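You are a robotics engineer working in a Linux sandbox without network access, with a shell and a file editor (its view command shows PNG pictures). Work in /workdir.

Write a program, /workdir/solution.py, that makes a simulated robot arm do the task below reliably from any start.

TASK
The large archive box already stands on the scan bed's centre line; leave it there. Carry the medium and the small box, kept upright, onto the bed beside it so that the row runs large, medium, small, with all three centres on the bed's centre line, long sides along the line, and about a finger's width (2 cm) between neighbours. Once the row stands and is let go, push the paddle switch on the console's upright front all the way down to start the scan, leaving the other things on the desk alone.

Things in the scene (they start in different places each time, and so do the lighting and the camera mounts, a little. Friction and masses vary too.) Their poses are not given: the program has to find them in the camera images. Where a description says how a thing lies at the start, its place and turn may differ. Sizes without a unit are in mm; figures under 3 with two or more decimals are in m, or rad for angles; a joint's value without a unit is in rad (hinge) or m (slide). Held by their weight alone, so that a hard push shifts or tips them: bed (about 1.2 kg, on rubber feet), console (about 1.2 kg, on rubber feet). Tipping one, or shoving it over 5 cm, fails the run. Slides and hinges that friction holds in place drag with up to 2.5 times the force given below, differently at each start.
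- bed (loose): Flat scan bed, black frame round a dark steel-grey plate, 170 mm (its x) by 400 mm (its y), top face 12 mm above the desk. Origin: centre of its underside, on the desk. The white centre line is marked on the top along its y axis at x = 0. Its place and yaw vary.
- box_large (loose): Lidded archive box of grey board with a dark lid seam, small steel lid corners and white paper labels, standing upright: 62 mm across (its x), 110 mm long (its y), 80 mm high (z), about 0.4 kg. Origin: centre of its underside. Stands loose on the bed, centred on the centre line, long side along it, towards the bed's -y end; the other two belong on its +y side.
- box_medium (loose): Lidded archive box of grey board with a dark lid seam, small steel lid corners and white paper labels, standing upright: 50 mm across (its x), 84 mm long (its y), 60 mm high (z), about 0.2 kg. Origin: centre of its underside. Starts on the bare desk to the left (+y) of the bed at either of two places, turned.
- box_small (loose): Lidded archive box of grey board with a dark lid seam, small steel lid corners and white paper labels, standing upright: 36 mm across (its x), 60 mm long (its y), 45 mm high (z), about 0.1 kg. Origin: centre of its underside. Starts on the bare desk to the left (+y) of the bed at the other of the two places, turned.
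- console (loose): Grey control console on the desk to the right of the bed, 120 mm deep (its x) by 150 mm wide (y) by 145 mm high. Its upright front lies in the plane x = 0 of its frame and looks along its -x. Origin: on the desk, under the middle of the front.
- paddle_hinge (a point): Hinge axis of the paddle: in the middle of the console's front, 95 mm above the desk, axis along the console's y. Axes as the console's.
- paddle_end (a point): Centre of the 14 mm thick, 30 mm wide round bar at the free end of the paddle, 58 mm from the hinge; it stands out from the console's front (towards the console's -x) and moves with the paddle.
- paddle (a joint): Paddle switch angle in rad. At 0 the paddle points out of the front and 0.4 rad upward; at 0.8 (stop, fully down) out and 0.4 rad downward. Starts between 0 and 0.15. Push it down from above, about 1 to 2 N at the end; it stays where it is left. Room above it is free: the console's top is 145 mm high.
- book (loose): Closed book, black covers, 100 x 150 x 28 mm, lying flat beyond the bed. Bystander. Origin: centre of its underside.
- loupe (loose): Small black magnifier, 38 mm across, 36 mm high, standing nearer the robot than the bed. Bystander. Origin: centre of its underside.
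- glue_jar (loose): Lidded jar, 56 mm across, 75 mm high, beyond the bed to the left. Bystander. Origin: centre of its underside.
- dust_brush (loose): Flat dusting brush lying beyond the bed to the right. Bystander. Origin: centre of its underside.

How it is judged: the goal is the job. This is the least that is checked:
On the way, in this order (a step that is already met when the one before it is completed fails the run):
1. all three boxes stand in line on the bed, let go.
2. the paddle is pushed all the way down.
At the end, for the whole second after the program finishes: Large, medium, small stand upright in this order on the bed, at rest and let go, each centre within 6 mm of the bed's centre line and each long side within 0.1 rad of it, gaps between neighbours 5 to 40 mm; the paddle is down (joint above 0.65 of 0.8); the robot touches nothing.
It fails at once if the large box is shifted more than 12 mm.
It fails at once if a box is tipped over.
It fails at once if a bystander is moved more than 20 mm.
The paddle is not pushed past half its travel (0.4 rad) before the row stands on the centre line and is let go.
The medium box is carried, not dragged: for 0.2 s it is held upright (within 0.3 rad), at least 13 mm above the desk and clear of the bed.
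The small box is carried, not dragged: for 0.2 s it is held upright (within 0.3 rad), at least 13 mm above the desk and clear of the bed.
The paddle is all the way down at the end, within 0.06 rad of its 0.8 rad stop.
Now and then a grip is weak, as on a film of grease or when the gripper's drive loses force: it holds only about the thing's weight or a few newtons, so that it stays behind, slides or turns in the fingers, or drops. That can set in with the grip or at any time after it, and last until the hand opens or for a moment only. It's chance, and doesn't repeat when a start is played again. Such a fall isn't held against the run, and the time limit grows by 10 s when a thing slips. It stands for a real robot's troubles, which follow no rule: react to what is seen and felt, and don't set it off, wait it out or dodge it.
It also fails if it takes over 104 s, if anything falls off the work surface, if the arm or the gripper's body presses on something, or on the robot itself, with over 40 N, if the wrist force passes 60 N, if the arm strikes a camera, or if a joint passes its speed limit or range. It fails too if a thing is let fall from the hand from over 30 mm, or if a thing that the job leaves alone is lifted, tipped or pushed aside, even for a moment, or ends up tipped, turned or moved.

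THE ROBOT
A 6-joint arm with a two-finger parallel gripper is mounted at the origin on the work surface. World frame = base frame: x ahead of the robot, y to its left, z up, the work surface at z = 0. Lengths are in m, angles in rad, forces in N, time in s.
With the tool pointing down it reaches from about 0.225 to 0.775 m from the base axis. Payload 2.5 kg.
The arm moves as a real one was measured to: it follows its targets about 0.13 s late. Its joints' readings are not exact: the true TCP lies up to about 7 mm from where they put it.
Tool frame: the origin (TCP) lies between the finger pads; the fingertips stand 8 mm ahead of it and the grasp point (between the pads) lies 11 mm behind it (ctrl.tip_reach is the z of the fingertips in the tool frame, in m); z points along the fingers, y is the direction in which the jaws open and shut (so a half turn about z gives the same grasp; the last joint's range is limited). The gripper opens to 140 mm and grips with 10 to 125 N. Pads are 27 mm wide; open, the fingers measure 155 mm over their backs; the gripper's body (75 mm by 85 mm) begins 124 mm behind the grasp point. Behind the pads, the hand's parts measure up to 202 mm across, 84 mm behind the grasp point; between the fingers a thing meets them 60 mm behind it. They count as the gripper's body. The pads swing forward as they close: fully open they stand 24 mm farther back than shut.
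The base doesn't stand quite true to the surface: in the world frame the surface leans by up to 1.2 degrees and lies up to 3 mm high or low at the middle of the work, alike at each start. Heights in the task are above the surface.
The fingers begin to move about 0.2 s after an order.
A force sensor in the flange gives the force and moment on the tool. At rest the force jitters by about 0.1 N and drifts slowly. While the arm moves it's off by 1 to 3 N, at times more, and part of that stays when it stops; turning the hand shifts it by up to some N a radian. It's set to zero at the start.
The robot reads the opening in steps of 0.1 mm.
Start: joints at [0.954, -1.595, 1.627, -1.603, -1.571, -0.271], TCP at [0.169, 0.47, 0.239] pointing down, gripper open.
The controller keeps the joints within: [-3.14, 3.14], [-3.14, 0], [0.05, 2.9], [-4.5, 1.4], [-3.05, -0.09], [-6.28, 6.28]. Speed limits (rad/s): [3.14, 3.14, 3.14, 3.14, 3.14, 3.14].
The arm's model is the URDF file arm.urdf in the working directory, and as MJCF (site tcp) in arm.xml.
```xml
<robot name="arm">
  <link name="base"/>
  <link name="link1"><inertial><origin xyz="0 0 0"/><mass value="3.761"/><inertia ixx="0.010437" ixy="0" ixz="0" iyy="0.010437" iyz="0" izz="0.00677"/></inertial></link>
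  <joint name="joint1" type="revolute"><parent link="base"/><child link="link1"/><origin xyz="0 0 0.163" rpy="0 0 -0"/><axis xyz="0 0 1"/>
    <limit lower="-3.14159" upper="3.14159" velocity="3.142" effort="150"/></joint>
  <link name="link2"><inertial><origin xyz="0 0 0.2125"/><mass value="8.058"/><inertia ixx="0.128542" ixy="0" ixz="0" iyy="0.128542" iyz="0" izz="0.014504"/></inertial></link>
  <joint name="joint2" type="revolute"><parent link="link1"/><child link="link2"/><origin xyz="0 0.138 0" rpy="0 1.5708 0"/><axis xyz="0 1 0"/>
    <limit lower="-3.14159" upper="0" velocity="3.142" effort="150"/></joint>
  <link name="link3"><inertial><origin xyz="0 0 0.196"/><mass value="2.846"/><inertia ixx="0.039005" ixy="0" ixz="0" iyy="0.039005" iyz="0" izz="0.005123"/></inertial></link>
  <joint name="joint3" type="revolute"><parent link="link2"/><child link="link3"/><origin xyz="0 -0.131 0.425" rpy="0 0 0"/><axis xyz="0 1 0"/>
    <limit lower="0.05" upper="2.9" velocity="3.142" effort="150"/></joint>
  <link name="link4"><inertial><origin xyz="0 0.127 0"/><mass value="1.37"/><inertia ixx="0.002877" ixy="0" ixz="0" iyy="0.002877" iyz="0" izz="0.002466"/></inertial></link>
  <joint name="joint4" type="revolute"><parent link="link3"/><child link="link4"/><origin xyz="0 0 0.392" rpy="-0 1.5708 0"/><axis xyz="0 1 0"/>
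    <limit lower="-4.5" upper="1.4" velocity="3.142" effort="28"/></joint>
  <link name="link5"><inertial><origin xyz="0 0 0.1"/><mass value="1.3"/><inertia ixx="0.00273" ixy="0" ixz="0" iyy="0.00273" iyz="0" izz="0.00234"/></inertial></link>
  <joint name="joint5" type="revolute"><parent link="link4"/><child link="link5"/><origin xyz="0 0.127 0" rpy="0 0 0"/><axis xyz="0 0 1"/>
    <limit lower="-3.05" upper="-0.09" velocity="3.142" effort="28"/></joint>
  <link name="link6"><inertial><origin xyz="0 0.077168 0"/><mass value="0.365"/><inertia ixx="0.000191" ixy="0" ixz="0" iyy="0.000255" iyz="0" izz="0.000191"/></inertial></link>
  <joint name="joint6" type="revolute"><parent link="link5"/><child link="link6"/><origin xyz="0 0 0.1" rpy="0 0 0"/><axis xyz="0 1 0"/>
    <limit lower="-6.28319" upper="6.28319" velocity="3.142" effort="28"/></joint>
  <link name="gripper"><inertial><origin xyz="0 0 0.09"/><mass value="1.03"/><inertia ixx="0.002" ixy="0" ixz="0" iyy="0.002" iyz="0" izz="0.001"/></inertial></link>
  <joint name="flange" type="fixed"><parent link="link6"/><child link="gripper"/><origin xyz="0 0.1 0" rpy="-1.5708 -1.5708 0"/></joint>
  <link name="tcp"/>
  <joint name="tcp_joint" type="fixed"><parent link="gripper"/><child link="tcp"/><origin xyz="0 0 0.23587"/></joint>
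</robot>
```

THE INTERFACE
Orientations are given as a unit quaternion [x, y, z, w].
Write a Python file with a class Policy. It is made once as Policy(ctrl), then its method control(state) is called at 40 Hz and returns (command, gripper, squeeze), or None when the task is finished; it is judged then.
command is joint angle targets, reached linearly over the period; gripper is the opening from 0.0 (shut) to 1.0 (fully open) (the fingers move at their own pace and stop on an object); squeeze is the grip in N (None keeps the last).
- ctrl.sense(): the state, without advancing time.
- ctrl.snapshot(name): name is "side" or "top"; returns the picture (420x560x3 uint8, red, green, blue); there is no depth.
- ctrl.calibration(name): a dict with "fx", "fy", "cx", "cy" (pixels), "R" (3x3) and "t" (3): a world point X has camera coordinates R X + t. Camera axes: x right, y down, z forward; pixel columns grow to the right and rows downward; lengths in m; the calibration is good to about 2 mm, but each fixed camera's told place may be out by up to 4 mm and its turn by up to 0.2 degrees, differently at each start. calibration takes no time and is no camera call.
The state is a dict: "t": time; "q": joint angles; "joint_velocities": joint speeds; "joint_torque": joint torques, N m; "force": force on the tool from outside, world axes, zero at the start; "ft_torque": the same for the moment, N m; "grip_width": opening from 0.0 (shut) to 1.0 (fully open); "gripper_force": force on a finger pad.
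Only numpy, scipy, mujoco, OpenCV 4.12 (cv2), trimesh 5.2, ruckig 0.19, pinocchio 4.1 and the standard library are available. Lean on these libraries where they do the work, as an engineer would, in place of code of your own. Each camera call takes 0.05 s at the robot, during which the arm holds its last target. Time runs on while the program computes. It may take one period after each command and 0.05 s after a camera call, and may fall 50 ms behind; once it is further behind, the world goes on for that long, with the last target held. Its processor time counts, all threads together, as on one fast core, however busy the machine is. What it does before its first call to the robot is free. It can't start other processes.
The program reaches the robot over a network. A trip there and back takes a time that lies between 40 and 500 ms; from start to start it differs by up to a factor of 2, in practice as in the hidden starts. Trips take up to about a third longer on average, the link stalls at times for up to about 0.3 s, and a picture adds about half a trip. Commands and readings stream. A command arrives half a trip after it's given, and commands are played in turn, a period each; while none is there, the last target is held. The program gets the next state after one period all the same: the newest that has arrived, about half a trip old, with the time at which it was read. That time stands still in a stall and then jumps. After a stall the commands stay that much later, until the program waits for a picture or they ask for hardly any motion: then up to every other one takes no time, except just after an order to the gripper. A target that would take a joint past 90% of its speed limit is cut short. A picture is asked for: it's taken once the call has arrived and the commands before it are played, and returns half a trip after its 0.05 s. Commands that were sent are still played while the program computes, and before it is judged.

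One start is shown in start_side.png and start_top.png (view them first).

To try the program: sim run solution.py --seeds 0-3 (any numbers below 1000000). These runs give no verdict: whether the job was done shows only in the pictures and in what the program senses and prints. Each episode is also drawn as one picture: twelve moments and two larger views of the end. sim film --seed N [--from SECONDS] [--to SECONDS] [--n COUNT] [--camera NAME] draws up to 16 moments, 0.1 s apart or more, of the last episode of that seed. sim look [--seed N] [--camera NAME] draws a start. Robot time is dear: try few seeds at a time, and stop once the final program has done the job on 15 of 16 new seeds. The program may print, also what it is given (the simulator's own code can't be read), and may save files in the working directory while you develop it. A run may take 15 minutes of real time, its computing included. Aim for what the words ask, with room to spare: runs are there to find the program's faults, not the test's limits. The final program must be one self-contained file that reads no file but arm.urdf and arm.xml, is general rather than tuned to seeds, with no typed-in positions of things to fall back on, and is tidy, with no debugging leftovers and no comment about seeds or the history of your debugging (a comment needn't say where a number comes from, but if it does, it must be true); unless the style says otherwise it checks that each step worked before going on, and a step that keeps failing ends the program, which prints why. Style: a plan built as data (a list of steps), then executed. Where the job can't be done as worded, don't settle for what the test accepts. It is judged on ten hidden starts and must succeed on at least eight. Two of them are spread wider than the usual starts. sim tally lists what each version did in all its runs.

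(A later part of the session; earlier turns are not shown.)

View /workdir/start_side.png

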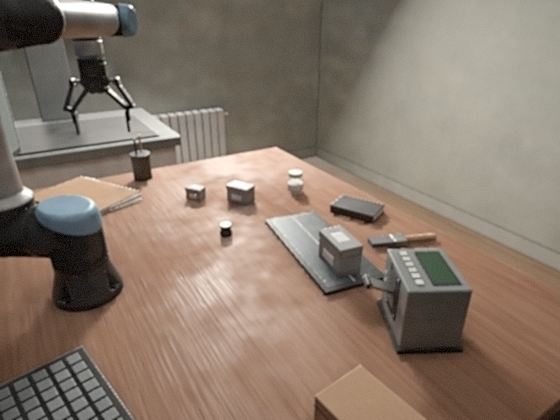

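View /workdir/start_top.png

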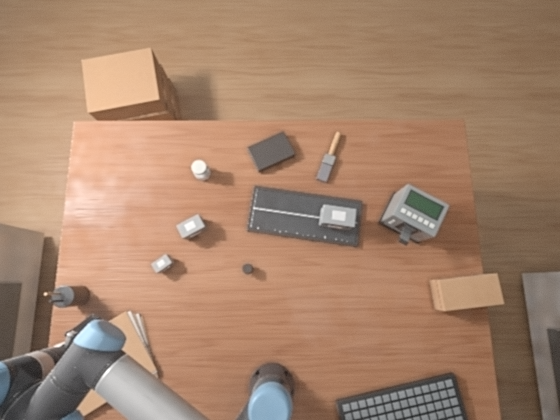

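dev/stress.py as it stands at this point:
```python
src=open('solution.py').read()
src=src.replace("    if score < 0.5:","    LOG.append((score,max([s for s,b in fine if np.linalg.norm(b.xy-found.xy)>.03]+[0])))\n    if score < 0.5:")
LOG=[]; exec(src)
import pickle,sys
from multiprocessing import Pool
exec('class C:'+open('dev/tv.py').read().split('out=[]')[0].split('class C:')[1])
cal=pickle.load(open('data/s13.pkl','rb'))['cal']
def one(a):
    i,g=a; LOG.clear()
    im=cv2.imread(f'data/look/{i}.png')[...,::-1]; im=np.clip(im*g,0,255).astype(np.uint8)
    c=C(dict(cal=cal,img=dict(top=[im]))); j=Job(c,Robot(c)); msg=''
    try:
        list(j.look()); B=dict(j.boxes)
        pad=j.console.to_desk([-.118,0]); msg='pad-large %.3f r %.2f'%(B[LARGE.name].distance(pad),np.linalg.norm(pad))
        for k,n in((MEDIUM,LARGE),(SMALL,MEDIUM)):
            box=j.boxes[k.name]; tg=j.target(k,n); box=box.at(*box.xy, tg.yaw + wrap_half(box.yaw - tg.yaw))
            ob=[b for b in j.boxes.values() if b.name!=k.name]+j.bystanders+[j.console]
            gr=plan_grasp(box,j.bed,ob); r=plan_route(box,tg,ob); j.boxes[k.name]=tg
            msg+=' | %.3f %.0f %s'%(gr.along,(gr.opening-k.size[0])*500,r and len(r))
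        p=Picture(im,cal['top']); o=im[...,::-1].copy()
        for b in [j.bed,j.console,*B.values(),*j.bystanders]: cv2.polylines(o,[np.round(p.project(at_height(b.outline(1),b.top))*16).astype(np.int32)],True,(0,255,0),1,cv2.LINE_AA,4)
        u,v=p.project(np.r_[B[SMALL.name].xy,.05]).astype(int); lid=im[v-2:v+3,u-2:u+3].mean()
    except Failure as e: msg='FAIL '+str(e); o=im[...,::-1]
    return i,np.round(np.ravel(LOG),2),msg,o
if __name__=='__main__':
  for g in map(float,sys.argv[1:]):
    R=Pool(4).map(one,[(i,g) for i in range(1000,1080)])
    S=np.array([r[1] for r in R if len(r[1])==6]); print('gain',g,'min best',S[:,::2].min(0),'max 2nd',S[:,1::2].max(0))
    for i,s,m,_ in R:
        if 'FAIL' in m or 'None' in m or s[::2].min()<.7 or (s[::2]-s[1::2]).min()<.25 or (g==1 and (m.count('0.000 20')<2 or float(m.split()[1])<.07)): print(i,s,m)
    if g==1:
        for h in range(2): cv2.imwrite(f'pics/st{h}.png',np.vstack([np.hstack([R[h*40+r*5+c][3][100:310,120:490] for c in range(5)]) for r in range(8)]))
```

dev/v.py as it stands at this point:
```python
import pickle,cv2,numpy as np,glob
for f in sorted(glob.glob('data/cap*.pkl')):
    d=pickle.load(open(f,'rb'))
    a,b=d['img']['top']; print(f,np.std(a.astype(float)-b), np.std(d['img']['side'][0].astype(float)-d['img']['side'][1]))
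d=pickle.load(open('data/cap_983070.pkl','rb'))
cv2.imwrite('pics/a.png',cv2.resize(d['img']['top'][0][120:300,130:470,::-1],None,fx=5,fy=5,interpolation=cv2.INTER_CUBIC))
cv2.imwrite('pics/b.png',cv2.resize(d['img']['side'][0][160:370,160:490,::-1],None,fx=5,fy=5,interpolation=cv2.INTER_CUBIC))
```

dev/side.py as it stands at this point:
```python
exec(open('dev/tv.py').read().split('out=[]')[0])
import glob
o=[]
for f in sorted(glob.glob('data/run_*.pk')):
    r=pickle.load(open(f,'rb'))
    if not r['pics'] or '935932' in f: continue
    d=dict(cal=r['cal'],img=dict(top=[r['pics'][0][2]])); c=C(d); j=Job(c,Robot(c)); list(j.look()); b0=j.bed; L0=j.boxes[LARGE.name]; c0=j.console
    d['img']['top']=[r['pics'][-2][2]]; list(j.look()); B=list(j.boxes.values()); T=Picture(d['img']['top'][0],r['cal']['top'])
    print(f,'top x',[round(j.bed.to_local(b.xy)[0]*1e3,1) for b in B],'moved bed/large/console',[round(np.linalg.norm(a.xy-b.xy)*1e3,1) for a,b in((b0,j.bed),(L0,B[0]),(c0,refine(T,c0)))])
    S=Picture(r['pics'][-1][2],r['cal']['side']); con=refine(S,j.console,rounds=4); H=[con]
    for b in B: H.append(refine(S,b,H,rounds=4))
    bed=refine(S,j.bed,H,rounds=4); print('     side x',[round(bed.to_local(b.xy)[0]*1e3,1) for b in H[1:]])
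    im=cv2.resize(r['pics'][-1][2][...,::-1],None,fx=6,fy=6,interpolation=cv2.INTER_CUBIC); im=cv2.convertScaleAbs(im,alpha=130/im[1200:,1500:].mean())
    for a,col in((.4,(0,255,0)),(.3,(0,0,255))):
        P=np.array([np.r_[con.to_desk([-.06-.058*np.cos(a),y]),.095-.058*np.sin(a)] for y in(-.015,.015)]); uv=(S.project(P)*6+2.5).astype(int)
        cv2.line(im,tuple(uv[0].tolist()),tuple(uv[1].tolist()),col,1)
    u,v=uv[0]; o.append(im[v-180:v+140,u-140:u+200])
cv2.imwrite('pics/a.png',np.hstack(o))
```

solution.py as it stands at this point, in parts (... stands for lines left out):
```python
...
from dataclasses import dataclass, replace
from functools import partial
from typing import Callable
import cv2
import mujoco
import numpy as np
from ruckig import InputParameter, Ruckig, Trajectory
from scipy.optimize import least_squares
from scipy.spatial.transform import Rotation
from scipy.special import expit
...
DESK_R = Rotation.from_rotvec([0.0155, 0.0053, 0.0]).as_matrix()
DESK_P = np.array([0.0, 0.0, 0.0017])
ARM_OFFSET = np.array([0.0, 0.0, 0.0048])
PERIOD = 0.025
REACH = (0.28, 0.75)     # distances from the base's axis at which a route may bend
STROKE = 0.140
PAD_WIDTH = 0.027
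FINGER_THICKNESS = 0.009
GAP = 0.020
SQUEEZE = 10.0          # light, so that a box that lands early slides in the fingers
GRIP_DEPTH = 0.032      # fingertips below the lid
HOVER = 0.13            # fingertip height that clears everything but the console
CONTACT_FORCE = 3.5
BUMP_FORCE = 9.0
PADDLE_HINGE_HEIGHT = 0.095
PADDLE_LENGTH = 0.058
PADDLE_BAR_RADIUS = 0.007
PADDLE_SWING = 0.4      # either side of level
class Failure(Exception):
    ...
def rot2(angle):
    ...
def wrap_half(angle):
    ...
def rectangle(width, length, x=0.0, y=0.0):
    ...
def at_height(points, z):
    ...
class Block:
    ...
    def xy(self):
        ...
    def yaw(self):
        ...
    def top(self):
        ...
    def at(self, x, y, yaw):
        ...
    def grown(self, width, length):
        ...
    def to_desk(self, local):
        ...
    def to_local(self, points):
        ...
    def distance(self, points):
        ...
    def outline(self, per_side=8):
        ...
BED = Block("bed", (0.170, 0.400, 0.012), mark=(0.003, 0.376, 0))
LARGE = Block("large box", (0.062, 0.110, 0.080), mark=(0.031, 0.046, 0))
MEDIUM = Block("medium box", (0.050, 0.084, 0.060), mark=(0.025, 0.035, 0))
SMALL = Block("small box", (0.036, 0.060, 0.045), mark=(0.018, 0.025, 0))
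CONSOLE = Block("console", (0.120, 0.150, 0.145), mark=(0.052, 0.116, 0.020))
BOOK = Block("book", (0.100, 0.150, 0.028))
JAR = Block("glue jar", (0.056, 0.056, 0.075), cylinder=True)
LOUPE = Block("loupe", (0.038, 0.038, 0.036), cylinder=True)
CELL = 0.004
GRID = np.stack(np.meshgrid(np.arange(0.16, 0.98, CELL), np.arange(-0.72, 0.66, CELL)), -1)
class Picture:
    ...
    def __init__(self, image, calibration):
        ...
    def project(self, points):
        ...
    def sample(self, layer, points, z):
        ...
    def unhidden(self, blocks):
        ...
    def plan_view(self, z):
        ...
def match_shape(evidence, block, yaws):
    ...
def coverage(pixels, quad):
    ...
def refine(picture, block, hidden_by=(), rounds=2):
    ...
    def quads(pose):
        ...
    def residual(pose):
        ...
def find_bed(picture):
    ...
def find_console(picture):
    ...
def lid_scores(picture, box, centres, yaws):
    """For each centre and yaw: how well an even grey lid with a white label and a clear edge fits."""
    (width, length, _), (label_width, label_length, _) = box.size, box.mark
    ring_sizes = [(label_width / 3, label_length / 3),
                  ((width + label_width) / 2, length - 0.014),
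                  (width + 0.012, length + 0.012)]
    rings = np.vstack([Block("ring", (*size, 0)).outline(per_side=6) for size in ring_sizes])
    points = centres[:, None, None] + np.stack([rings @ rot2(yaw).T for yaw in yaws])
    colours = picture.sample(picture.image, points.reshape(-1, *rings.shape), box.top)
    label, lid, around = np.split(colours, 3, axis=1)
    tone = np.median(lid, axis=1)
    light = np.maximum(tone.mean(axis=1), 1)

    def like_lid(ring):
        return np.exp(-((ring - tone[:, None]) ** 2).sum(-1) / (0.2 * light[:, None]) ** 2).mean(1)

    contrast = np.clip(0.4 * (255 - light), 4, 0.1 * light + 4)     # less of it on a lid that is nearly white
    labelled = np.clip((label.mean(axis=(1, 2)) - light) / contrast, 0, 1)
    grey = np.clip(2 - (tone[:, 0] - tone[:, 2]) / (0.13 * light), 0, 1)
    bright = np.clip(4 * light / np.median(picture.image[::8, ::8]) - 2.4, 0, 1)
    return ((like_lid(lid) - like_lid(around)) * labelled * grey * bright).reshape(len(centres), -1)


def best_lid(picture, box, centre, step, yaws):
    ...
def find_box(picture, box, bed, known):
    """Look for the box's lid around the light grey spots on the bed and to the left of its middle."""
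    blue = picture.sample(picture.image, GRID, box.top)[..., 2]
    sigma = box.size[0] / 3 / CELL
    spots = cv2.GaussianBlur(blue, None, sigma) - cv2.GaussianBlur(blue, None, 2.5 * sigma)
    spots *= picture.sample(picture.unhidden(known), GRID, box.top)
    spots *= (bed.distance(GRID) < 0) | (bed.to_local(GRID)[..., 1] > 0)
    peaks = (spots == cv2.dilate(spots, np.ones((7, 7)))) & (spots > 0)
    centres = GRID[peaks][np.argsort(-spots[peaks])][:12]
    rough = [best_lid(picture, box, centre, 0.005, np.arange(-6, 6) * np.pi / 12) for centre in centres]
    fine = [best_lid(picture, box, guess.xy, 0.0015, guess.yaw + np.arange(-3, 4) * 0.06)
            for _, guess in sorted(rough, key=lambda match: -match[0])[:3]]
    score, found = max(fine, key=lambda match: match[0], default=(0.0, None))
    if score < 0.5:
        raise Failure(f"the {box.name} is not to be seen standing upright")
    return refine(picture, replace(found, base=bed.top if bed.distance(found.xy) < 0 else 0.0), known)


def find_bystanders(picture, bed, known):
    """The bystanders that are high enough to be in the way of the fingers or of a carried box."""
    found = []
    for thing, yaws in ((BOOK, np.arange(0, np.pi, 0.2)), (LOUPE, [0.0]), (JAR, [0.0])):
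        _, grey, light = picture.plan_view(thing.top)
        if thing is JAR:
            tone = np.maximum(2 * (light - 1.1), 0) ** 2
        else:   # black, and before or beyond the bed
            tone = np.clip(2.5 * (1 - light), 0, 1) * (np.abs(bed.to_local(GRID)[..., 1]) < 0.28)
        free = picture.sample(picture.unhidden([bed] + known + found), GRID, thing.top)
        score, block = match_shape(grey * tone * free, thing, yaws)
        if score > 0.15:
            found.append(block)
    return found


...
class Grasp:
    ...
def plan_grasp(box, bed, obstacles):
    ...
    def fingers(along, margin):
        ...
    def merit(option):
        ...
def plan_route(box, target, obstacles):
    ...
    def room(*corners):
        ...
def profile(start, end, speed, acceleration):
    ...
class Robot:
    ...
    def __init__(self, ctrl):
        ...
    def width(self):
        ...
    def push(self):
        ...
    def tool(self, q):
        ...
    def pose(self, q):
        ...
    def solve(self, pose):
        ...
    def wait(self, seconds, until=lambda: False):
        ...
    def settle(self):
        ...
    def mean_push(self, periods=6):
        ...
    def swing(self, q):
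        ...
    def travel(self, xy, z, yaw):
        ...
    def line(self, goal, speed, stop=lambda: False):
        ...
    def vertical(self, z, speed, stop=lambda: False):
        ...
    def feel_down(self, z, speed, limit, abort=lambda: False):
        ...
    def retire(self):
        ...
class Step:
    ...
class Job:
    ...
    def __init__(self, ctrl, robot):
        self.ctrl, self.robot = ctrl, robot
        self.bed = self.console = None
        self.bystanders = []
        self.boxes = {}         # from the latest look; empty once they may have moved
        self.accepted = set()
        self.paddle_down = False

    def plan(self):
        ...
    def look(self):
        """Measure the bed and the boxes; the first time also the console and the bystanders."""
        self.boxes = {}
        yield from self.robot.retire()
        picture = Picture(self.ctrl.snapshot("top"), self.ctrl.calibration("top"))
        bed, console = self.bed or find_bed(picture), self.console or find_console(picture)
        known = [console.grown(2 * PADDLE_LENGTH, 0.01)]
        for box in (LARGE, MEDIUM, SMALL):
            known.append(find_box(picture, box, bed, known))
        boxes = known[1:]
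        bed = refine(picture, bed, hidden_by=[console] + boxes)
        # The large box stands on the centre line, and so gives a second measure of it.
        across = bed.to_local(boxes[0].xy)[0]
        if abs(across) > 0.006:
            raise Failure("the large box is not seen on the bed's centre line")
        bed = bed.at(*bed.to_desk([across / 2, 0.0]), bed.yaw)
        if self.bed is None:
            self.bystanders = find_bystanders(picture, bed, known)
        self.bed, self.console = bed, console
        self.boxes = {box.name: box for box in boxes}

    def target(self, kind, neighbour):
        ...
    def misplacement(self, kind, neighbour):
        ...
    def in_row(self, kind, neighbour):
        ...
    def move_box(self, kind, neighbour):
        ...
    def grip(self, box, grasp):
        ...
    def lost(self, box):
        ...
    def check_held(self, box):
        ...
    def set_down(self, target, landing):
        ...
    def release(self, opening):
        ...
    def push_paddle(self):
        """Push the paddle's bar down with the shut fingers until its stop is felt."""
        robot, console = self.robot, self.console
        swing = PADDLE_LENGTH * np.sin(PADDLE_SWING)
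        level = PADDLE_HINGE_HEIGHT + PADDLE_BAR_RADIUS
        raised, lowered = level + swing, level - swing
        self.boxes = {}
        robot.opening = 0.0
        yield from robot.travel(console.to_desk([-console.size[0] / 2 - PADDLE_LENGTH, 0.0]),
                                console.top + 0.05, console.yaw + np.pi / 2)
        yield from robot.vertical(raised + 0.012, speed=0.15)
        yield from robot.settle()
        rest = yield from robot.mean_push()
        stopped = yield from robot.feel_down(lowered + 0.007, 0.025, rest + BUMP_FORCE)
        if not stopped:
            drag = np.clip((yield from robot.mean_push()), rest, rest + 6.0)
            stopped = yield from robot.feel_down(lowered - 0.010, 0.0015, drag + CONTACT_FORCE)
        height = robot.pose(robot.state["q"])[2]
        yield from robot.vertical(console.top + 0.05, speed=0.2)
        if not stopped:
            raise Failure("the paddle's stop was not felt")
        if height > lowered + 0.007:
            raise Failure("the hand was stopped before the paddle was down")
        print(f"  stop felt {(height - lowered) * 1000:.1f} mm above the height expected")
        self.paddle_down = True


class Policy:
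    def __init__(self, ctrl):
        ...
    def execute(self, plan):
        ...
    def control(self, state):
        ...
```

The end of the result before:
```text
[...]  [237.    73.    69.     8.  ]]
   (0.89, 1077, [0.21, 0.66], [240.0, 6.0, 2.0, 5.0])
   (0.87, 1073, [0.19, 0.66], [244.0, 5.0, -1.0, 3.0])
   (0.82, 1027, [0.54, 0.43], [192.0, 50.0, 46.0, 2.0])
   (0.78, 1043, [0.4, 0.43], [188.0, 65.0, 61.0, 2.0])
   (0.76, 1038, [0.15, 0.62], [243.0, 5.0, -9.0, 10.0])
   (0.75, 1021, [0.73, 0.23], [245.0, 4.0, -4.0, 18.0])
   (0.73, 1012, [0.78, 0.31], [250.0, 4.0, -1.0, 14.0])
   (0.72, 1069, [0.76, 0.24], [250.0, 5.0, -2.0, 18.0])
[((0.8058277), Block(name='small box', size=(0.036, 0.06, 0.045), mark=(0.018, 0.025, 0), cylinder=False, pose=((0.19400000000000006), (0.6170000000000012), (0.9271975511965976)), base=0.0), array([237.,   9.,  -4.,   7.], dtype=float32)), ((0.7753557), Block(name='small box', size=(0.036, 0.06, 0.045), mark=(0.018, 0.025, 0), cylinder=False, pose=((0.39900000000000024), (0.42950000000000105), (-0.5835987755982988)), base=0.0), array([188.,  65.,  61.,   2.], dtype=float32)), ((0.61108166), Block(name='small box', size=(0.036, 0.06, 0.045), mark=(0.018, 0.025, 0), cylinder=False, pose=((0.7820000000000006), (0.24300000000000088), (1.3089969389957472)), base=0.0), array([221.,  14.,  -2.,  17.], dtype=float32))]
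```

```bash
cd /workdir; python - <<'E'
s=open('solution.py').read()
def rep(a,b):
    global s
    assert s.count(a)==1,a
    s=s.replace(a,b)
rep("""    contrast = np.clip(0.4 * (255 - light), 4, 0.1 * light + 4)     # less of it on a lid that is nearly white
    labelled = np.clip((label.mean(axis=(1, 2)) - light) / contrast, 0, 1)
""","""    contrast = label.mean(axis=(1, 2)) - np.percentile(lid.mean(axis=2), 80, axis=1)
    labelled = np.clip(contrast / 20, 0, 1)
""")
rep("""        if thing is JAR:
            tone = np.maximum(2 * (light - 1.1), 0) ** 2
        else:   # black, and before or beyond the bed
            tone = np.clip(2.5 * (1 - light), 0, 1) * (np.abs(bed.to_local(GRID)[..., 1]) < 0.28)
""","""        if thing is JAR:    # white, and on the far side of the centre line
            tone = np.maximum(2 * (light - 1), 0) * (across > 0)
        else:               # black, and before or beyond the bed
            tone = np.clip(2.5 * (1 - light), 0, 1) * (np.abs(along) < 0.28)
""")
rep("""    found = []
    for thing, yaws""","""    across, along = np.moveaxis(bed.to_local(GRID), -1, 0)
    found = []
    for thing, yaws""")
rep("if score > 0.15:","if score > 0.1:")
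open('solution.py','w').write(s)
t=open('dev/stress.py').read()
t=t.replace("        p=Picture(im","        if len(j.bystanders)<3: msg+=' None-bystander'\n        p=Picture(im")
open('dev/stress.py','w').write(t)
E
OMP_NUM_THREADS=1 python dev/stress.py 1 0.7 1.1 | cut -c1-130; python -c "
import cv2,numpy as np
cv2.imwrite('pics/a.png',np.hstack([np.vstack([np.hstack([cv2.imread(f'pics/st{h}.png')[r*210:r*210+210,c*370:c*370+190] for c in range(5)]) for r in range(8)]) for h in range(2)]))"
```

View /workdir/pics/a.png

```text
gain 1.0 min best [0.79 0.76 0.74] max 2nd [0.59 0.68 0.59]
1018 [0.96 0.54 0.81 0.68 0.94 0.34] pad-large 0.192 r 0.59 | 0.000 20 1 | 0.000 20 1
1041 [0.93 0.4  0.76 0.67 0.89 0.3 ] pad-large 0.162 r 0.55 | 0.000 20 2 | 0.000 20 1
1043 [0.96 0.35 0.86 0.6  0.78 0.59] pad-large 0.190 r 0.50 | 0.000 20 1 | 0.000 20 1
1064 [0.97 0.37 0.86 0.65 0.82 0.53] pad-large 0.152 r 0.61 | 0.000 20 1 | 0.000 20 1
1066 [0.99 0.47 0.85 0.65 0.96 0.3 ] pad-large 0.168 r 0.49 | 0.000 20 1 | 0.000 18 1
1073 [0.92 0.4  0.98 0.52 0.97 0.58] pad-large 0.156 r 0.54 | -0.020 14 1 | 0.000 20 1
gain 0.7 min best [0.79 0.76 0.74] max 2nd [0.59 0.68 0.57]
1018 [0.96 0.54 0.81 0.68 0.94 0.23] pad-large 0.192 r 0.59 | 0.000 20 1 | 0.000 20 1
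1043 [0.95 0.35 0.86 0.57 0.78 0.57] pad-large 0.190 r 0.50 | 0.000 20 1 | 0.000 20 1
1063 [0.98 0.46 0.82 0.6  0.87 0.37] pad-large 0.132 r 0.50 | 0.000 20 2 | 0.000 20 1
1066 [0.98 0.47 0.82 0.65 0.96 0.3 ] pad-large 0.168 r 0.49 | 0.000 20 1 | 0.000 18 1
gain 1.1 min best [0.79 0.71 0.26] max 2nd [0.59 0.68 0.56]
1018 [0.96 0.51 0.81 0.68 0.94 0.23] pad-large 0.192 r 0.59 | 0.000 20 1 | 0.000 20 1
1039 [0.98 0.43 0.44 0.35] FAIL the medium box is not to be seen standing upright
1043 [0.95 0.35 0.86 0.63 0.78 0.56] pad-large 0.190 r 0.50 | 0.000 20 1 | 0.000 20 1
1066 [0.99 0.47 0.8  0.66 0.96 0.3 ] pad-large 0.168 r 0.49 | 0.000 20 1 | -0.007 20 1
1079 [0.96 0.37 0.71 0.4  0.26 0.11] FAIL the small box is not to be seen standing upright
```

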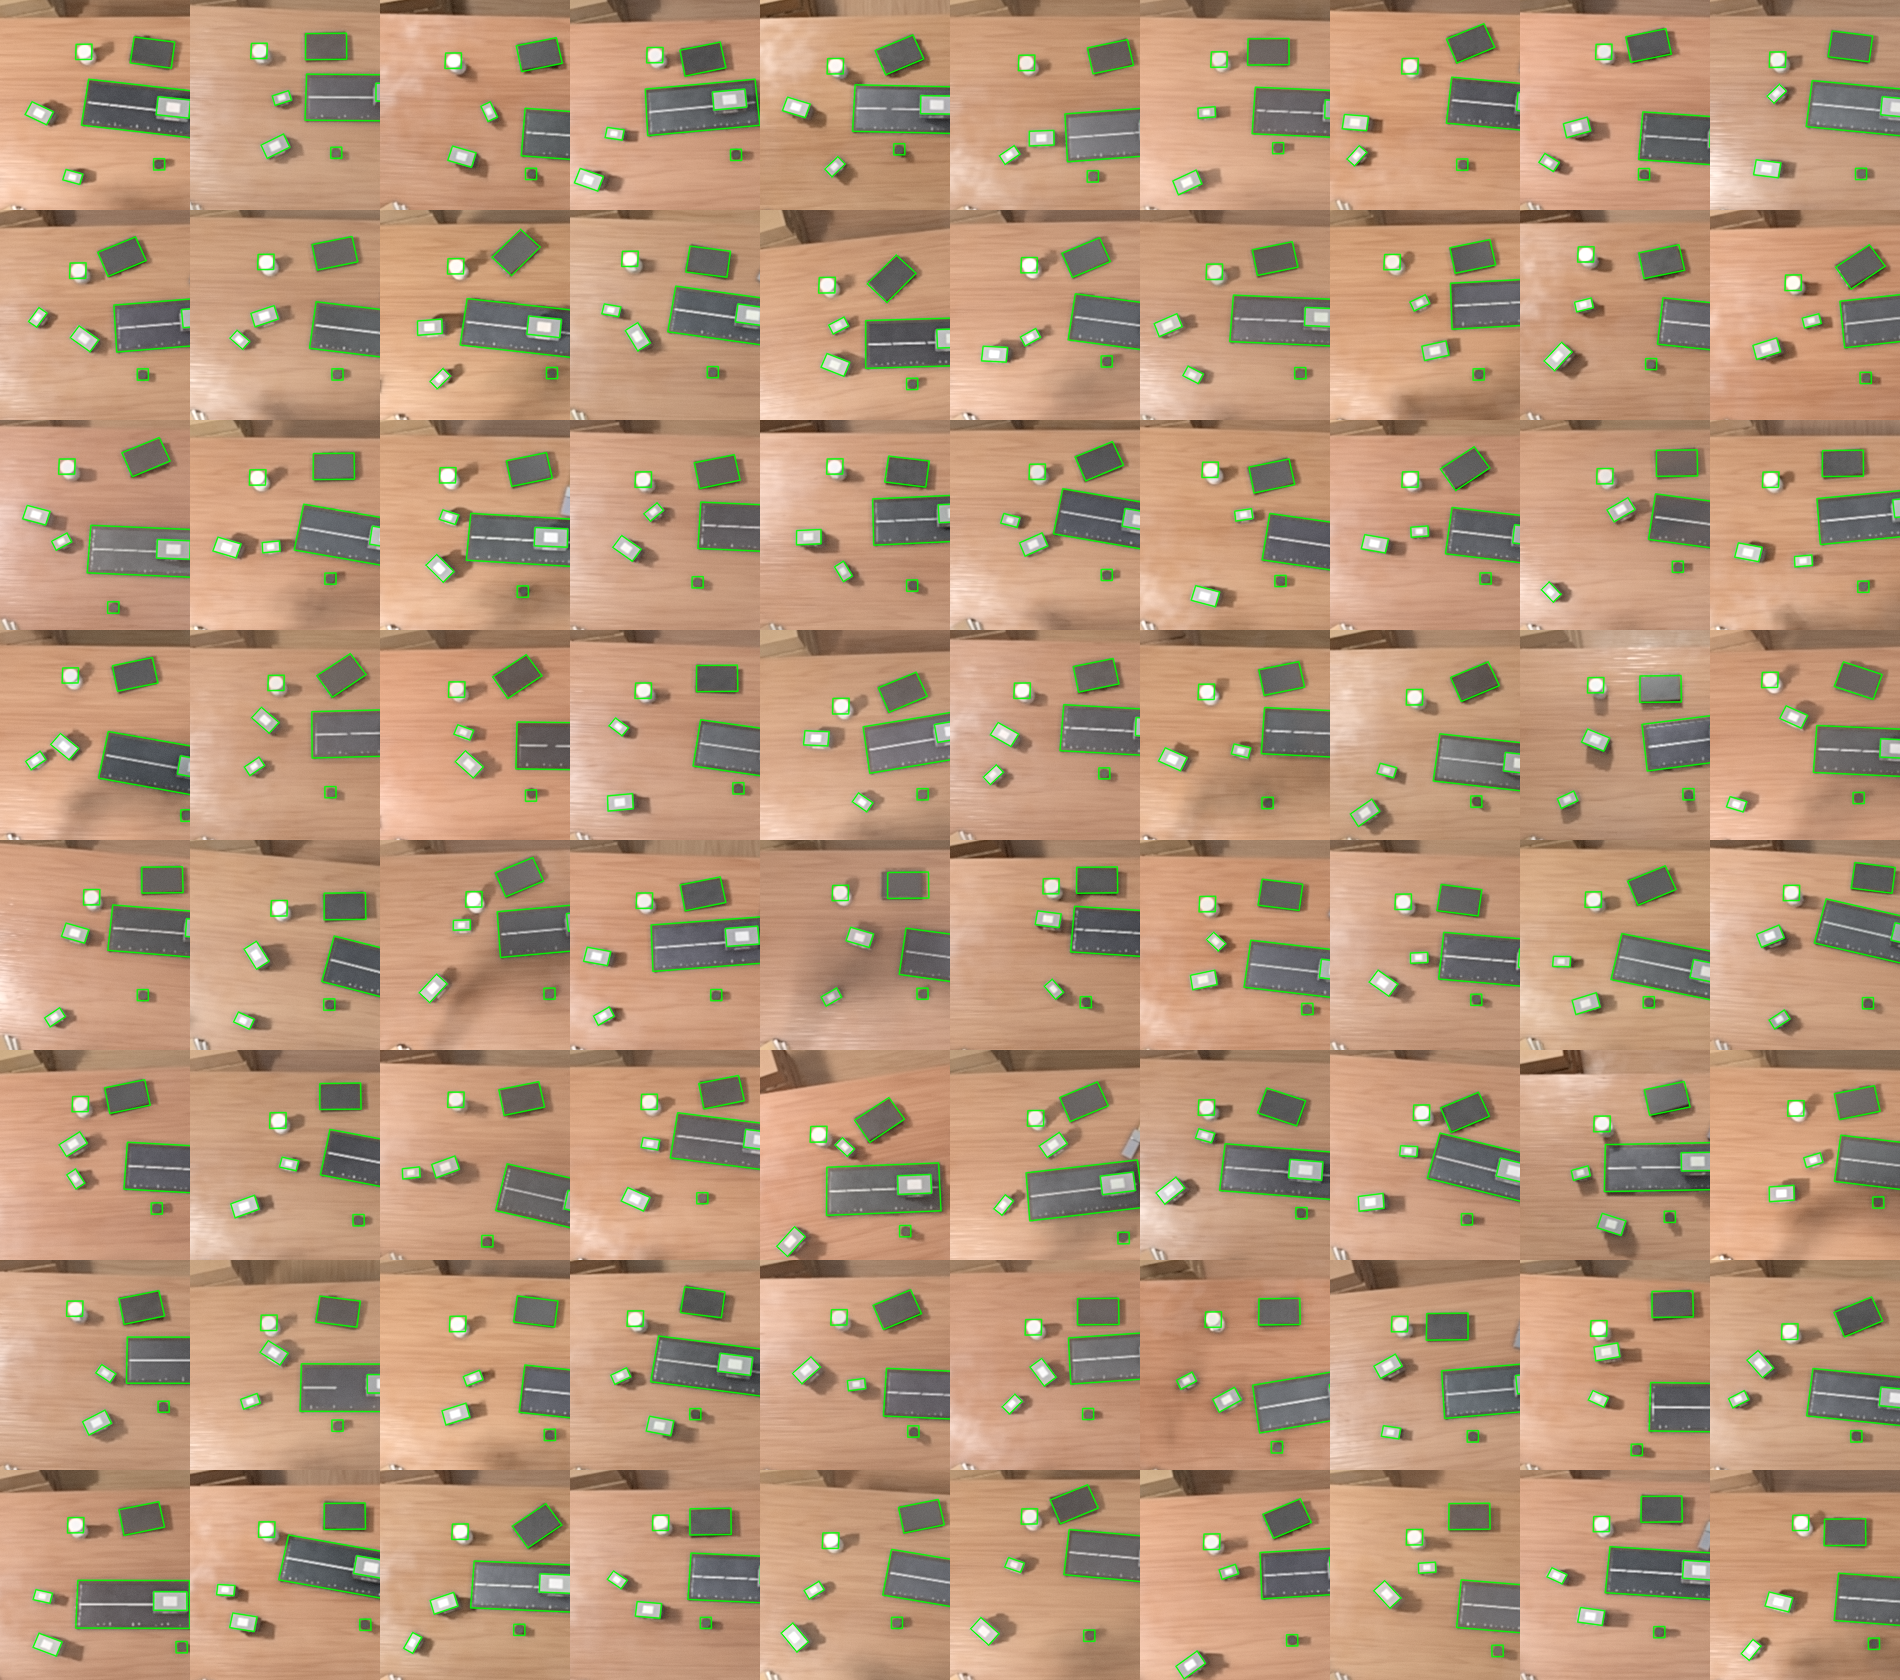

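```bash
cd /workdir; sed -i 's|/ (0.2 \* light\[:, None\])|/ (0.13 * light[:, None])|; s|    labelled = np.clip(contrast / 20, 0, 1)|    labelled = np.clip(contrast / np.clip(0.7 * (255 - light), 10, 20), 0, 1)   # a bright lid leaves less contrast|' solution.py; OMP_NUM_THREADS=1 python dev/stress.py 1 0.7 1.1 | cut -c1-130
cat > dev/t3.py <<'E'
src=open('solution.py').read().replace("    if score < 0.5:","    print(round(float(score),2),end=' ')\n    if score < 0.5:"); exec(src)
import pickle,glob
exec('class C:'+open('dev/tv.py').read().split('out=[]')[0].split('class C:')[1])
for f in sorted(glob.glob('data/run_*.pk')):
    r=pickle.load(open(f,'rb')); d=dict(cal=r['cal'],img={}); c=C(d); j=Job(c,Robot(c))
    for n,t,im in r['pics'][:6]:
        if n=='top':
            d['img']['top']=[im]
            try: list(j.look()); print(end='| ')
            except Failure as e: print('FAIL',end='| ')
    print()
E
OMP_NUM_THREADS=1 python dev/t3.py
```

```text
gain 1.0 min best [0.73 0.87 0.74] max 2nd [0.54 0.65 0.6 ]
1066 [0.97 0.45 0.87 0.58 0.95 0.39] pad-large 0.168 r 0.49 | 0.000 20 1 | 0.000 18 1
1073 [0.93 0.35 0.97 0.49 0.96 0.52] pad-large 0.156 r 0.54 | -0.020 14 1 | 0.000 20 1
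gain 0.7 min best [0.8  0.87 0.74] max 2nd [0.53 0.65 0.57]
gain 1.1 min best [0.73 0.82 0.54] max 2nd [0.57 0.64 0.57]
1079 [0.94 0.34 0.97 0.3  0.54 0.13] pad-large 0.200 r 0.60 | 0.000 20 1 | 0.000 20 1
0.97 0.94 0.89 | 0.97 0.96 0.9 | 0.97 0.95 0.89 | 0.97 0.95 0.93 | 0.97 0.95 0.93 | 
0.98 0.95 0.86 | 0.97 0.95 0.87 | 0.98 0.97 0.86 | 0.97 0.97 0.93 | 0.97 0.96 0.93 | 
0.97 0.93 0.94 | 0.97 0.93 0.94 | 0.97 0.95 0.94 | 0.97 0.95 0.94 | 0.98 0.95 0.49 FAIL| 0.97 0.95 0.53 | 
0.96 0.97 0.93 | 0.96 0.96 0.93 | 0.97 0.98 0.93 | 0.97 0.98 0.93 | 0.97 0.98 0.91 | 0.97 0.98 0.94 | 
0.95 0.96 0.95 | 0.98 0.98 0.95 | 0.97 0.98 0.95 | 0.98 0.98 0.96 | 
0.98 0.96 0.95 | 0.98 0.98 0.95 | 0.98 0.98 0.98 | 0.99 0.98 0.98 |
```

```bash
cd /workdir; python - <<'E'
s=open('solution.py').read()
def rep(a,b):
    global s
    assert s.count(a)==1,a
    s=s.replace(a,b)
rep("    if score < 0.5:","    if score < 0.62:")
rep("""        self.boxes = {}
        robot.opening = 0.0
""","""        self.boxes, self.console = {}, None
        robot.opening = 0.0
""")
rep('"""Measure the bed and the boxes; the first time also the console and the bystanders."""','"""Measure the bed and the boxes, and the console and the bystanders if they are not known."""')
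rep("""    labelled = np.clip(contrast / np.clip(0.7 * (255 - light), 10, 20), 0, 1)   # a bright lid leaves less contrast
""","""    expected = np.clip(0.7 * (255 - light), 10, 20)     # a bright lid leaves less room for contrast
    labelled = np.clip(contrast / expected, 0, 1)
""")
rep("""        stopped = yield from robot.feel_down(lowered + 0.007, 0.025, rest + BUMP_FORCE)
        if not stopped:
""","""        stopped = yield from robot.feel_down(lowered + 0.007, 0.025, rest + BUMP_FORCE)
        if not stopped:
            # Creep the last of the way: not much more than 10 N on the paddle would rock the console.
""")
open('solution.py','w').write(s)
E
awk 'length>115' solution.py; sed -n '/^# ---.* grasps/,$p' solution.py; sim run solution.py --seeds 100-103
```

```text
# ---------------------------------------------------------------- grasps and routes

@dataclass(frozen=True)
class Grasp:
    """A grip across a box."""
    along: float    # shift from the box's centre along its length
    opening: float  # of the jaws on the way down
    height: float   # of the fingertips above the desk


def plan_grasp(box, bed, obstacles):
    """The grip with the most room, both between fingers and box and between fingers and other things."""
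    def fingers(along, margin):
        x = box.size[0] / 2 + margin + FINGER_THICKNESS / 2
        finger = Block("finger", (FINGER_THICKNESS, PAD_WIDTH, 0))
        return np.vstack([finger.at(*box.to_desk([side, along]), box.yaw).outline() for side in (-x, x)])

    def merit(option):
        along, margin = option
        room = min(margin, *(thing.distance(fingers(along, margin)).min() for thing in obstacles))
        return room - 0.15 * abs(along)

    options = [(share * box.size[1], margin) for share in (0.0, -0.12, 0.12, -0.24, 0.24)
               for margin in np.arange(0.020, 0.007, -0.002)]
    along, margin = max(options, key=merit)
    if merit((along, margin)) < 0.002:
        raise Failure(f"there is no room for the fingers beside the {box.name}")
    height = box.top - GRIP_DEPTH
    if bed.distance(fingers(along, margin)).min() < 0.012:
        height = max(height, bed.top + 0.008)
    return Grasp(along, box.size[0] + 2 * margin, height)


def plan_route(box, target, obstacles):
    """Poses (x, y, yaw) on a short way round the obstacles with at most one bend, or None."""
    outline = box.grown(2 * FINGER_THICKNESS, 0).at(0, 0, 0).outline()
    start, end = np.array(box.pose), np.array(target.pose)

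    def room(*corners):
        poses = np.linspace(corners[:-1], corners[1:], 30).reshape(-1, 3)
        points = poses[:, None, :2] + outline @ rot2(poses[:, 2]).T
        return np.array([thing.distance(points).min() for thing in obstacles])

    bends = GRID[::8, ::8].reshape(-1, 2)
    radius = np.linalg.norm(bends, axis=1)
    bends = bends[(radius > REACH[0]) & (radius < REACH[1])]
    length = np.linalg.norm(bends - box.xy, axis=1) + np.linalg.norm(bends - target.xy, axis=1)
    routes = [[end]] + [[np.array([*xy, yaw]), end] for xy in bends[np.argsort(length)[:150]]
                        for yaw in (target.yaw, box.yaw)]
    at_ends = np.minimum(room(start, start), room(end, end))
    for wanted in (0.030, 0.016):
        for route in routes:
            if np.all(room(start, *route) > np.minimum(wanted, at_ends - 0.004)):
                return route
    return None


# ---------------------------------------------------------------- motion

def profile(start, end, speed, acceleration):
    """Points, one a period, of a jerk-limited move from rest to rest."""
    n = len(start)
    task, trajectory = InputParameter(n), Trajectory(n)
    task.current_position, task.target_position = list(start), list(end)
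    task.max_velocity, task.max_acceleration = [speed] * n, [acceleration] * n
    task.max_jerk = [8 * acceleration] * n
    Ruckig(n).calculate(task, trajectory)
    for k in range(1, int(trajectory.duration / PERIOD) + 2):
        yield np.array(trajectory.at_time(min(k * PERIOD, trajectory.duration))[0])


class Robot:
    """Arm and gripper.  Motions are generators that yield once per control period."""

    def __init__(self, ctrl):
        self.model = mujoco.MjModel.from_xml_path("arm.xml")
        self.data = mujoco.MjData(self.model)
        self.tip_reach = ctrl.tip_reach
        self.offset = ARM_OFFSET.copy()
        self.state = ctrl.sense()
        self.home = np.array(self.state["q"])
        self.q = self.home.copy()
        self.opening = STROKE

    @property
    def width(self):
        return self.state["grip_width"] * STROKE

    @property
    def push(self):
        """Upward force on the hand."""
        return self.state["force"][2]

    def tool(self, q):
        """World position of the shut fingertips and the tool's orientation."""
        self.data.qpos[:] = q
        mujoco.mj_kinematics(self.model, self.data)
        site = self.data.site("tcp")
        rotation = site.xmat.reshape(3, 3).copy()
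        return site.xpos + self.tip_reach * rotation[:, 2], rotation

    def pose(self, q):
        tip, rotation = self.tool(q)
        jaws = DESK_R.T @ rotation[:, 1]
        return np.append(DESK_R.T @ (tip - DESK_P) - self.offset, np.arctan2(jaws[1], jaws[0]))

    def solve(self, pose):
        """Joint angles, near the present ones, that put the downward-pointing hand at the pose."""
        c, s = np.cos(pose[3]), np.sin(pose[3])
        goal_rotation = DESK_R @ np.array([[-s, c, 0], [c, s, 0], [0, 0, -1]])
        goal = DESK_R @ (pose[:3] + self.offset) + DESK_P
        q, jacobian = self.q.copy(), np.zeros((6, 6))
        q[0] += np.arctan2(goal[1], goal[0]) - np.arctan2(*self.tool(q)[0][1::-1])
        for _ in range(60):
            tip, rotation = self.tool(q)
            error = np.append(goal - tip, Rotation.from_matrix(goal_rotation @ rotation.T).as_rotvec())
            if np.abs(error).max() < 1e-5:
                if np.all((q > self.model.jnt_range[:, 0]) & (q < self.model.jnt_range[:, 1])):
                    return q
                break
            mujoco.mj_comPos(self.model, self.data)
            mujoco.mj_jac(self.model, self.data, jacobian[:3], jacobian[3:], tip, self.model.body("gripper").id)
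            step = np.linalg.solve(jacobian, error)
            q += step * min(1.0, 0.3 / np.abs(step).max())
        raise Failure(f"{np.round(pose[:3], 3)} is out of reach")

    def wait(self, seconds, until=lambda: False):
        """Hold still for the given time on the robot's clock, or until the condition holds."""
        end = self.state["t"] + seconds
        while self.state["t"] < end and not until():
            yield

    def settle(self):
        yield from self.wait(1.5, until=lambda: np.abs(self.state["q"] - self.q).max() < 0.001)

    def mean_push(self, periods=6):
        readings = []
        for _ in range(periods):
            readings.append(self.push)
            yield
        return np.mean(readings)

    def swing(self, q):
        for self.q in profile(self.q, q, speed=1.6, acceleration=3.5):
            yield

    def travel(self, xy, z, yaw):
        """Swing to a pose in free space, with the half turn of the jaws that turns the wrist least."""
        x, y, _, present = self.pose(self.q)
        carried = present + np.arctan2(xy[1], xy[0]) - np.arctan2(y, x)
        yield from self.swing(self.solve(np.array([*xy, z, carried + wrap_half(yaw - carried)])))

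    def line(self, goal, speed, stop=lambda: False):
        """Move straight to a pose; returns whether the stop condition ended the move early."""
        start = self.pose(self.q)
        change = np.append(goal[:3] - start[:3], wrap_half(goal[3] - start[3]))
        length = max(np.linalg.norm(change[:3]), 0.15 * abs(change[3]), 1e-6)
        for done, in profile([0.0], [length], speed, acceleration=0.8):
            if stop():
                return True
            self.q = self.solve(start + change * done / length)
            yield
        return False

    def vertical(self, z, speed, stop=lambda: False):
        goal = self.pose(self.q)
        goal[2] = z
        return (yield from self.line(goal, speed, stop))

    def feel_down(self, z, speed, limit, abort=lambda: False):
        """Go down to z, or until the push on the hand stays above the limit at rest; returns the latter."""
        while (yield from self.vertical(z, speed, stop=lambda: self.push > limit or abort())):
            if abort():
                break
            if (yield from self.mean_push()) > limit - 1.0:
                return True
        return False

    def retire(self):
        """Rise straight up and go back to the start pose, out of the camera's way."""
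        yield from self.vertical(max(HOVER, self.pose(self.q)[2]), speed=0.3)
        yield from self.swing(self.home)


# ---------------------------------------------------------------- the job

@dataclass(frozen=True)
class Step:
    name: str
    action: Callable    # a generator function; raises Failure if it goes wrong
    done: Callable      # whether what the step is for holds, by the latest look
    tries: int


class Job:
    """What is known of the scene, and the actions and checks that the plan is made of."""

    def __init__(self, ctrl, robot):
        self.ctrl, self.robot = ctrl, robot
        self.bed = self.console = None
        self.bystanders = []
        self.boxes = {}         # from the latest look; empty once they may have moved
        self.accepted = set()
        self.paddle_down = False

    def plan(self):
        return [
            Step("look at the desk", self.look, lambda: bool(self.boxes), tries=8),
            Step("stand the medium box beside the large one", partial(self.move_box, MEDIUM, LARGE),
                 partial(self.in_row, MEDIUM, LARGE), tries=6),
            Step("stand the small box beside the medium one", partial(self.move_box, SMALL, MEDIUM),
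                 partial(self.in_row, SMALL, MEDIUM), tries=6),
            Step("push the paddle down", self.push_paddle, lambda: self.paddle_down, tries=3),
        ]

    def look(self):
        """Measure the bed and the boxes, and the console and the bystanders if they are not known."""
        self.boxes = {}
        yield from self.robot.retire()
        picture = Picture(self.ctrl.snapshot("top"), self.ctrl.calibration("top"))
        bed, console = self.bed or find_bed(picture), self.console or find_console(picture)
        known = [console.grown(2 * PADDLE_LENGTH, 0.01)]
        for box in (LARGE, MEDIUM, SMALL):
            known.append(find_box(picture, box, bed, known))
        boxes = known[1:]
        bed = refine(picture, bed, hidden_by=[console] + boxes)
        # The large box stands on the centre line, and so gives a second measure of it.
        across = bed.to_local(boxes[0].xy)[0]
        if abs(across) > 0.006:
            raise Failure("the large box is not seen on the bed's centre line")
        bed = bed.at(*bed.to_desk([across / 2, 0.0]), bed.yaw)
        if self.bed is None:
            self.bystanders = find_bystanders(picture, bed, known)
        self.bed, self.console = bed, console
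        self.boxes = {box.name: box for box in boxes}

    def target(self, kind, neighbour):
        """Where a box belongs: on the centre line, a gap beyond its neighbour."""
        y = self.bed.to_local(self.boxes[neighbour.name].xy)[1] + (neighbour.size[1] + kind.size[1]) / 2 + GAP
        return replace(kind.at(*self.bed.to_desk([0.0, y]), self.bed.yaw), base=self.bed.top)

    def misplacement(self, kind, neighbour):
        """How far a box is off its place: across the line, along it, and in yaw."""
        box, target = self.boxes[kind.name], self.target(kind, neighbour)
        return np.append(target.to_local(box.xy), wrap_half(box.yaw - target.yaw))

    def in_row(self, kind, neighbour):
        """Whether the box is in its place; one that has passed before is allowed the measuring noise."""
        tolerance = np.array([0.0025, 0.005, 0.05]) * (1.4 if kind.name in self.accepted else 1.0)
        passed = bool(np.all(np.abs(self.misplacement(kind, neighbour)) < tolerance))
        if passed:
            self.accepted.add(kind.name)
        return passed

    def move_box(self, kind, neighbour):
        """Take a box from wherever it stands to its place, then look at the result."""
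        robot, box, target = self.robot, self.boxes[kind.name], self.target(kind, neighbour)
        box = box.at(*box.xy, target.yaw + wrap_half(box.yaw - target.yaw))
        obstacles = [b for b in self.boxes.values() if b.name != kind.name] + self.bystanders + [self.console]
        grasp = plan_grasp(box, self.bed, obstacles)
        route = plan_route(box, target, obstacles)

        # Fingertip heights.  On a long carry they pass above a box that has slipped out of them.
        wholly_on_bed = self.bed.distance(box.outline()).max() < 0
        hang = grasp.height - (self.bed.top if wholly_on_bed else 0.0)
        if route is None:
            route, carry = [np.array(target.pose)], LARGE.size[2] + self.bed.top + hang + 0.01
        elif wholly_on_bed:
            carry = grasp.height + 0.008
        else:
            carry = target.top + 0.010

        self.boxes = {}
        self.accepted.discard(kind.name)
        yield from self.grip(box, grasp)
        for pose in [box.pose] + route:
            xy = kind.at(*pose).to_desk([0.0, grasp.along])
            yield from robot.line(np.array([*xy, carry, pose[2]]), speed=0.15, stop=partial(self.lost, kind))
            self.check_held(kind)
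        yield from self.set_down(target, self.bed.top + hang)

        yield from self.look()
        across, along, turn = self.misplacement(kind, neighbour)
        print(f"  off by {across * 1000:.1f} mm across, {along * 1000:.1f} mm along, {turn:.3f} rad")
        # The jaws centre the box, so what it is off across the line is the arm's error against the camera.
        if abs(across) < 0.015 and abs(turn) < 0.1:
            robot.offset[:2] -= rot2(target.yaw) @ [across, 0.0]

    def grip(self, box, grasp):
        robot = self.robot
        robot.opening = grasp.opening
        yield from robot.travel(box.to_desk([0.0, grasp.along]), HOVER, box.yaw)
        yield from robot.vertical(box.top + 0.012, speed=0.25)
        if (yield from robot.feel_down(grasp.height, 0.08, robot.push + BUMP_FORCE)):
            raise Failure(f"the fingers met something on the way down to the {box.name}")
        yield from robot.settle()
        robot.opening = 0.0
        yield from robot.wait(2.0, until=lambda: robot.width < box.size[0] + 0.004)
        yield from robot.wait(0.3)
        if abs(robot.width - box.size[0]) > 0.005:
            width = robot.width
            yield from self.release(grasp.opening)
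            raise Failure(f"the jaws shut to {width * 1000:.0f} mm, which is not the {box.name}'s width")

    def lost(self, box):
        return self.robot.width < box.size[0] - 0.008

    def check_held(self, box):
        if self.lost(box):
            raise Failure(f"the {box.name} slipped out of the fingers")

    def set_down(self, target, landing):
        """Lower the held box until it is felt on the bed, expected at fingertip height `landing`."""
        robot = self.robot
        yield from robot.settle()
        rest = yield from robot.mean_push()
        # Creep past the height of the lid too: had the box just dropped, the shut fingers would hit it there.
        stages = [(target.top + 0.004, 0.03), (target.top - 0.002, 0.004),
                  (landing + 0.003, 0.018), (max(landing - 0.015, target.base + 0.005), 0.003)]
        for z, speed in stages:
            if z < robot.pose(robot.q)[2]:
                touched = yield from robot.feel_down(z, speed, rest + CONTACT_FORCE, partial(self.lost, target))
                self.check_held(target)
                if touched:
                    break
        yield from self.release(target.size[0] + 0.03)

    def release(self, opening):
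        robot = self.robot
        robot.opening = opening
        yield from robot.wait(3.0, until=lambda: robot.width > opening - 0.01)
        if robot.width < opening - 0.01:
            raise Failure("the jaws do not open")

    def push_paddle(self):
        """Push the paddle's bar down with the shut fingers until its stop is felt."""
        robot, console = self.robot, self.console
        swing = PADDLE_LENGTH * np.sin(PADDLE_SWING)
        level = PADDLE_HINGE_HEIGHT + PADDLE_BAR_RADIUS
        raised, lowered = level + swing, level - swing
        self.boxes, self.console = {}, None
        robot.opening = 0.0
        yield from robot.travel(console.to_desk([-console.size[0] / 2 - PADDLE_LENGTH, 0.0]),
                                console.top + 0.05, console.yaw + np.pi / 2)
        yield from robot.vertical(raised + 0.012, speed=0.15)
        yield from robot.settle()
        rest = yield from robot.mean_push()
        stopped = yield from robot.feel_down(lowered + 0.007, 0.025, rest + BUMP_FORCE)
        if not stopped:
            # Creep the last of the way: not much more than 10 N on the paddle would rock the console.
            drag = np.clip((yield from robot.mean_push()), rest, rest + 6.0)
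            stopped = yield from robot.feel_down(lowered - 0.010, 0.0015, drag + CONTACT_FORCE)
        height = robot.pose(robot.state["q"])[2]
        yield from robot.vertical(console.top + 0.05, speed=0.2)
        if not stopped:
            raise Failure("the paddle's stop was not felt")
        if height > lowered + 0.007:
            raise Failure("the hand was stopped before the paddle was down")
        print(f"  stop felt {(height - lowered) * 1000:.1f} mm above the height expected")
        self.paddle_down = True


class Policy:
    def __init__(self, ctrl):
        self.robot = Robot(ctrl)
        self.run = self.execute(Job(ctrl, self.robot).plan())

    def execute(self, plan):
        """Keep doing the first step whose result does not hold, until all hold or one is out of tries."""
        tries = {step.name: 0 for step in plan}
        reasons = {}
        while step := next((step for step in plan if not step.done()), None):
            if tries[step.name] == step.tries:
                print(f"Giving up: could not {step.name}: {reasons[step.name]}.")
                yield from self.robot.retire()
                return
            tries[step.name] += 1
            print(f"{self.robot.state['t']:5.1f} s: {step.name}")
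            try:
                yield from step.action()
                reasons[step.name] = "its result does not pass the check"
            except Failure as failure:
                reasons[step.name] = str(failure)
                print(f"  {failure}")
        yield from self.robot.settle()
        print("Done: the row stands and the paddle is down.")

    def control(self, state):
        self.robot.state = state
        try:
            next(self.run)
        except StopIteration:
            return None
        return self.robot.q, self.robot.opening / STROKE, SQUEEZE
seed 100: ran (58.81 s, 2.42 s of it while the program computed)
  peaks (forces smoothed over 0.04 s; joint_speed as a share of its limit): {'wrist_N': 17.32, 'joint_speed': 0.51}
  printed:
      0.0 s: look at the desk
      0.2 s: stand the medium box beside the large one
      off by -3.1 mm across, 4.6 mm along, 0.006 rad
     17.2 s: stand the medium box beside the large one
      off by 0.2 mm across, 0.2 mm along, -0.004 rad
     27.9 s: stand the small box beside the medium one
      off by -0.7 mm across, 1.2 mm along, 0.025 rad
     43.6 s: push the paddle down
      stop felt 2.3 mm above the height expected
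     54.4 s: look at the desk
    Done: the row stands and the paddle is down.
seed 101: ran (58.27 s, 2.95 s of it while the program computed)
  peaks (forces smoothed over 0.04 s; joint_speed as a share of its limit): {'wrist_N': 18.8, 'joint_speed': 0.51}
  printed:
      0.0 s: look at the desk
      0.1 s: stand the medium box beside the large one
      the medium box slipped out of the fingers
      6.8 s: look at the desk
      8.8 s: stand the medium box beside the large one
      off by -0.9 mm across, 1.0 mm along, 0.013 rad
     25.4 s: stand the small box beside the medium one
      off by -0.6 mm across, 0.8 mm along, 0.023 rad
     41.6 s: push the paddle down
      stop felt 0.5 mm above the height expected
     53.7 s: look at the desk
    Done: the row stands and the paddle is down.
seed 102: ran (48.82 s, 1.99 s of it while the program computed)
  peaks (forces smoothed over 0.04 s; joint_speed as a share of its limit): {'wrist_N': 18.66, 'joint_speed': 0.51}
  printed:
      0.0 s: look at the desk
      0.2 s: stand the medium box beside the large one
      off by 1.3 mm across, 1.3 mm along, 0.011 rad
     16.8 s: stand the small box beside the medium one
      off by -0.9 mm across, 1.3 mm along, 0.014 rad
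     32.6 s: push the paddle down
      stop felt 0.7 mm above the height expected
     44.5 s: look at the desk
    Done: the row stands and the paddle is down.
seed 103: ran (63.71 s, 2.89 s of it while the program computed)
  peaks (forces smoothed over 0.04 s; joint_speed as a share of its limit): {'wrist_N': 18.55, 'joint_speed': 0.51}
  printed:
      0.0 s: look at the desk
      0.1 s: stand the medium box beside the large one
      off by -2.5 mm across, 1.7 mm along, 0.028 rad
     18.1 s: stand the medium box beside the large one
      off by -0.4 mm across, 0.1 mm along, 0.006 rad
     30.2 s: stand the small box beside the medium one
      off by -0.1 mm across, 2.4 mm along, 0.017 rad
     46.8 s: push the paddle down
      stop felt 0.3 mm above the height expected
     59.4 s: look at the desk
    Done: the row stands and the paddle is down.
seed 100 drawn, picture: /workdir/pics/film_36_100.png
seed 101 drawn, picture: /workdir/pics/film_36_101.png
seed 102 drawn, picture: /workdir/pics/film_36_102.png
seed 103 drawn, picture: /workdir/pics/film_36_103.png
4 run
```

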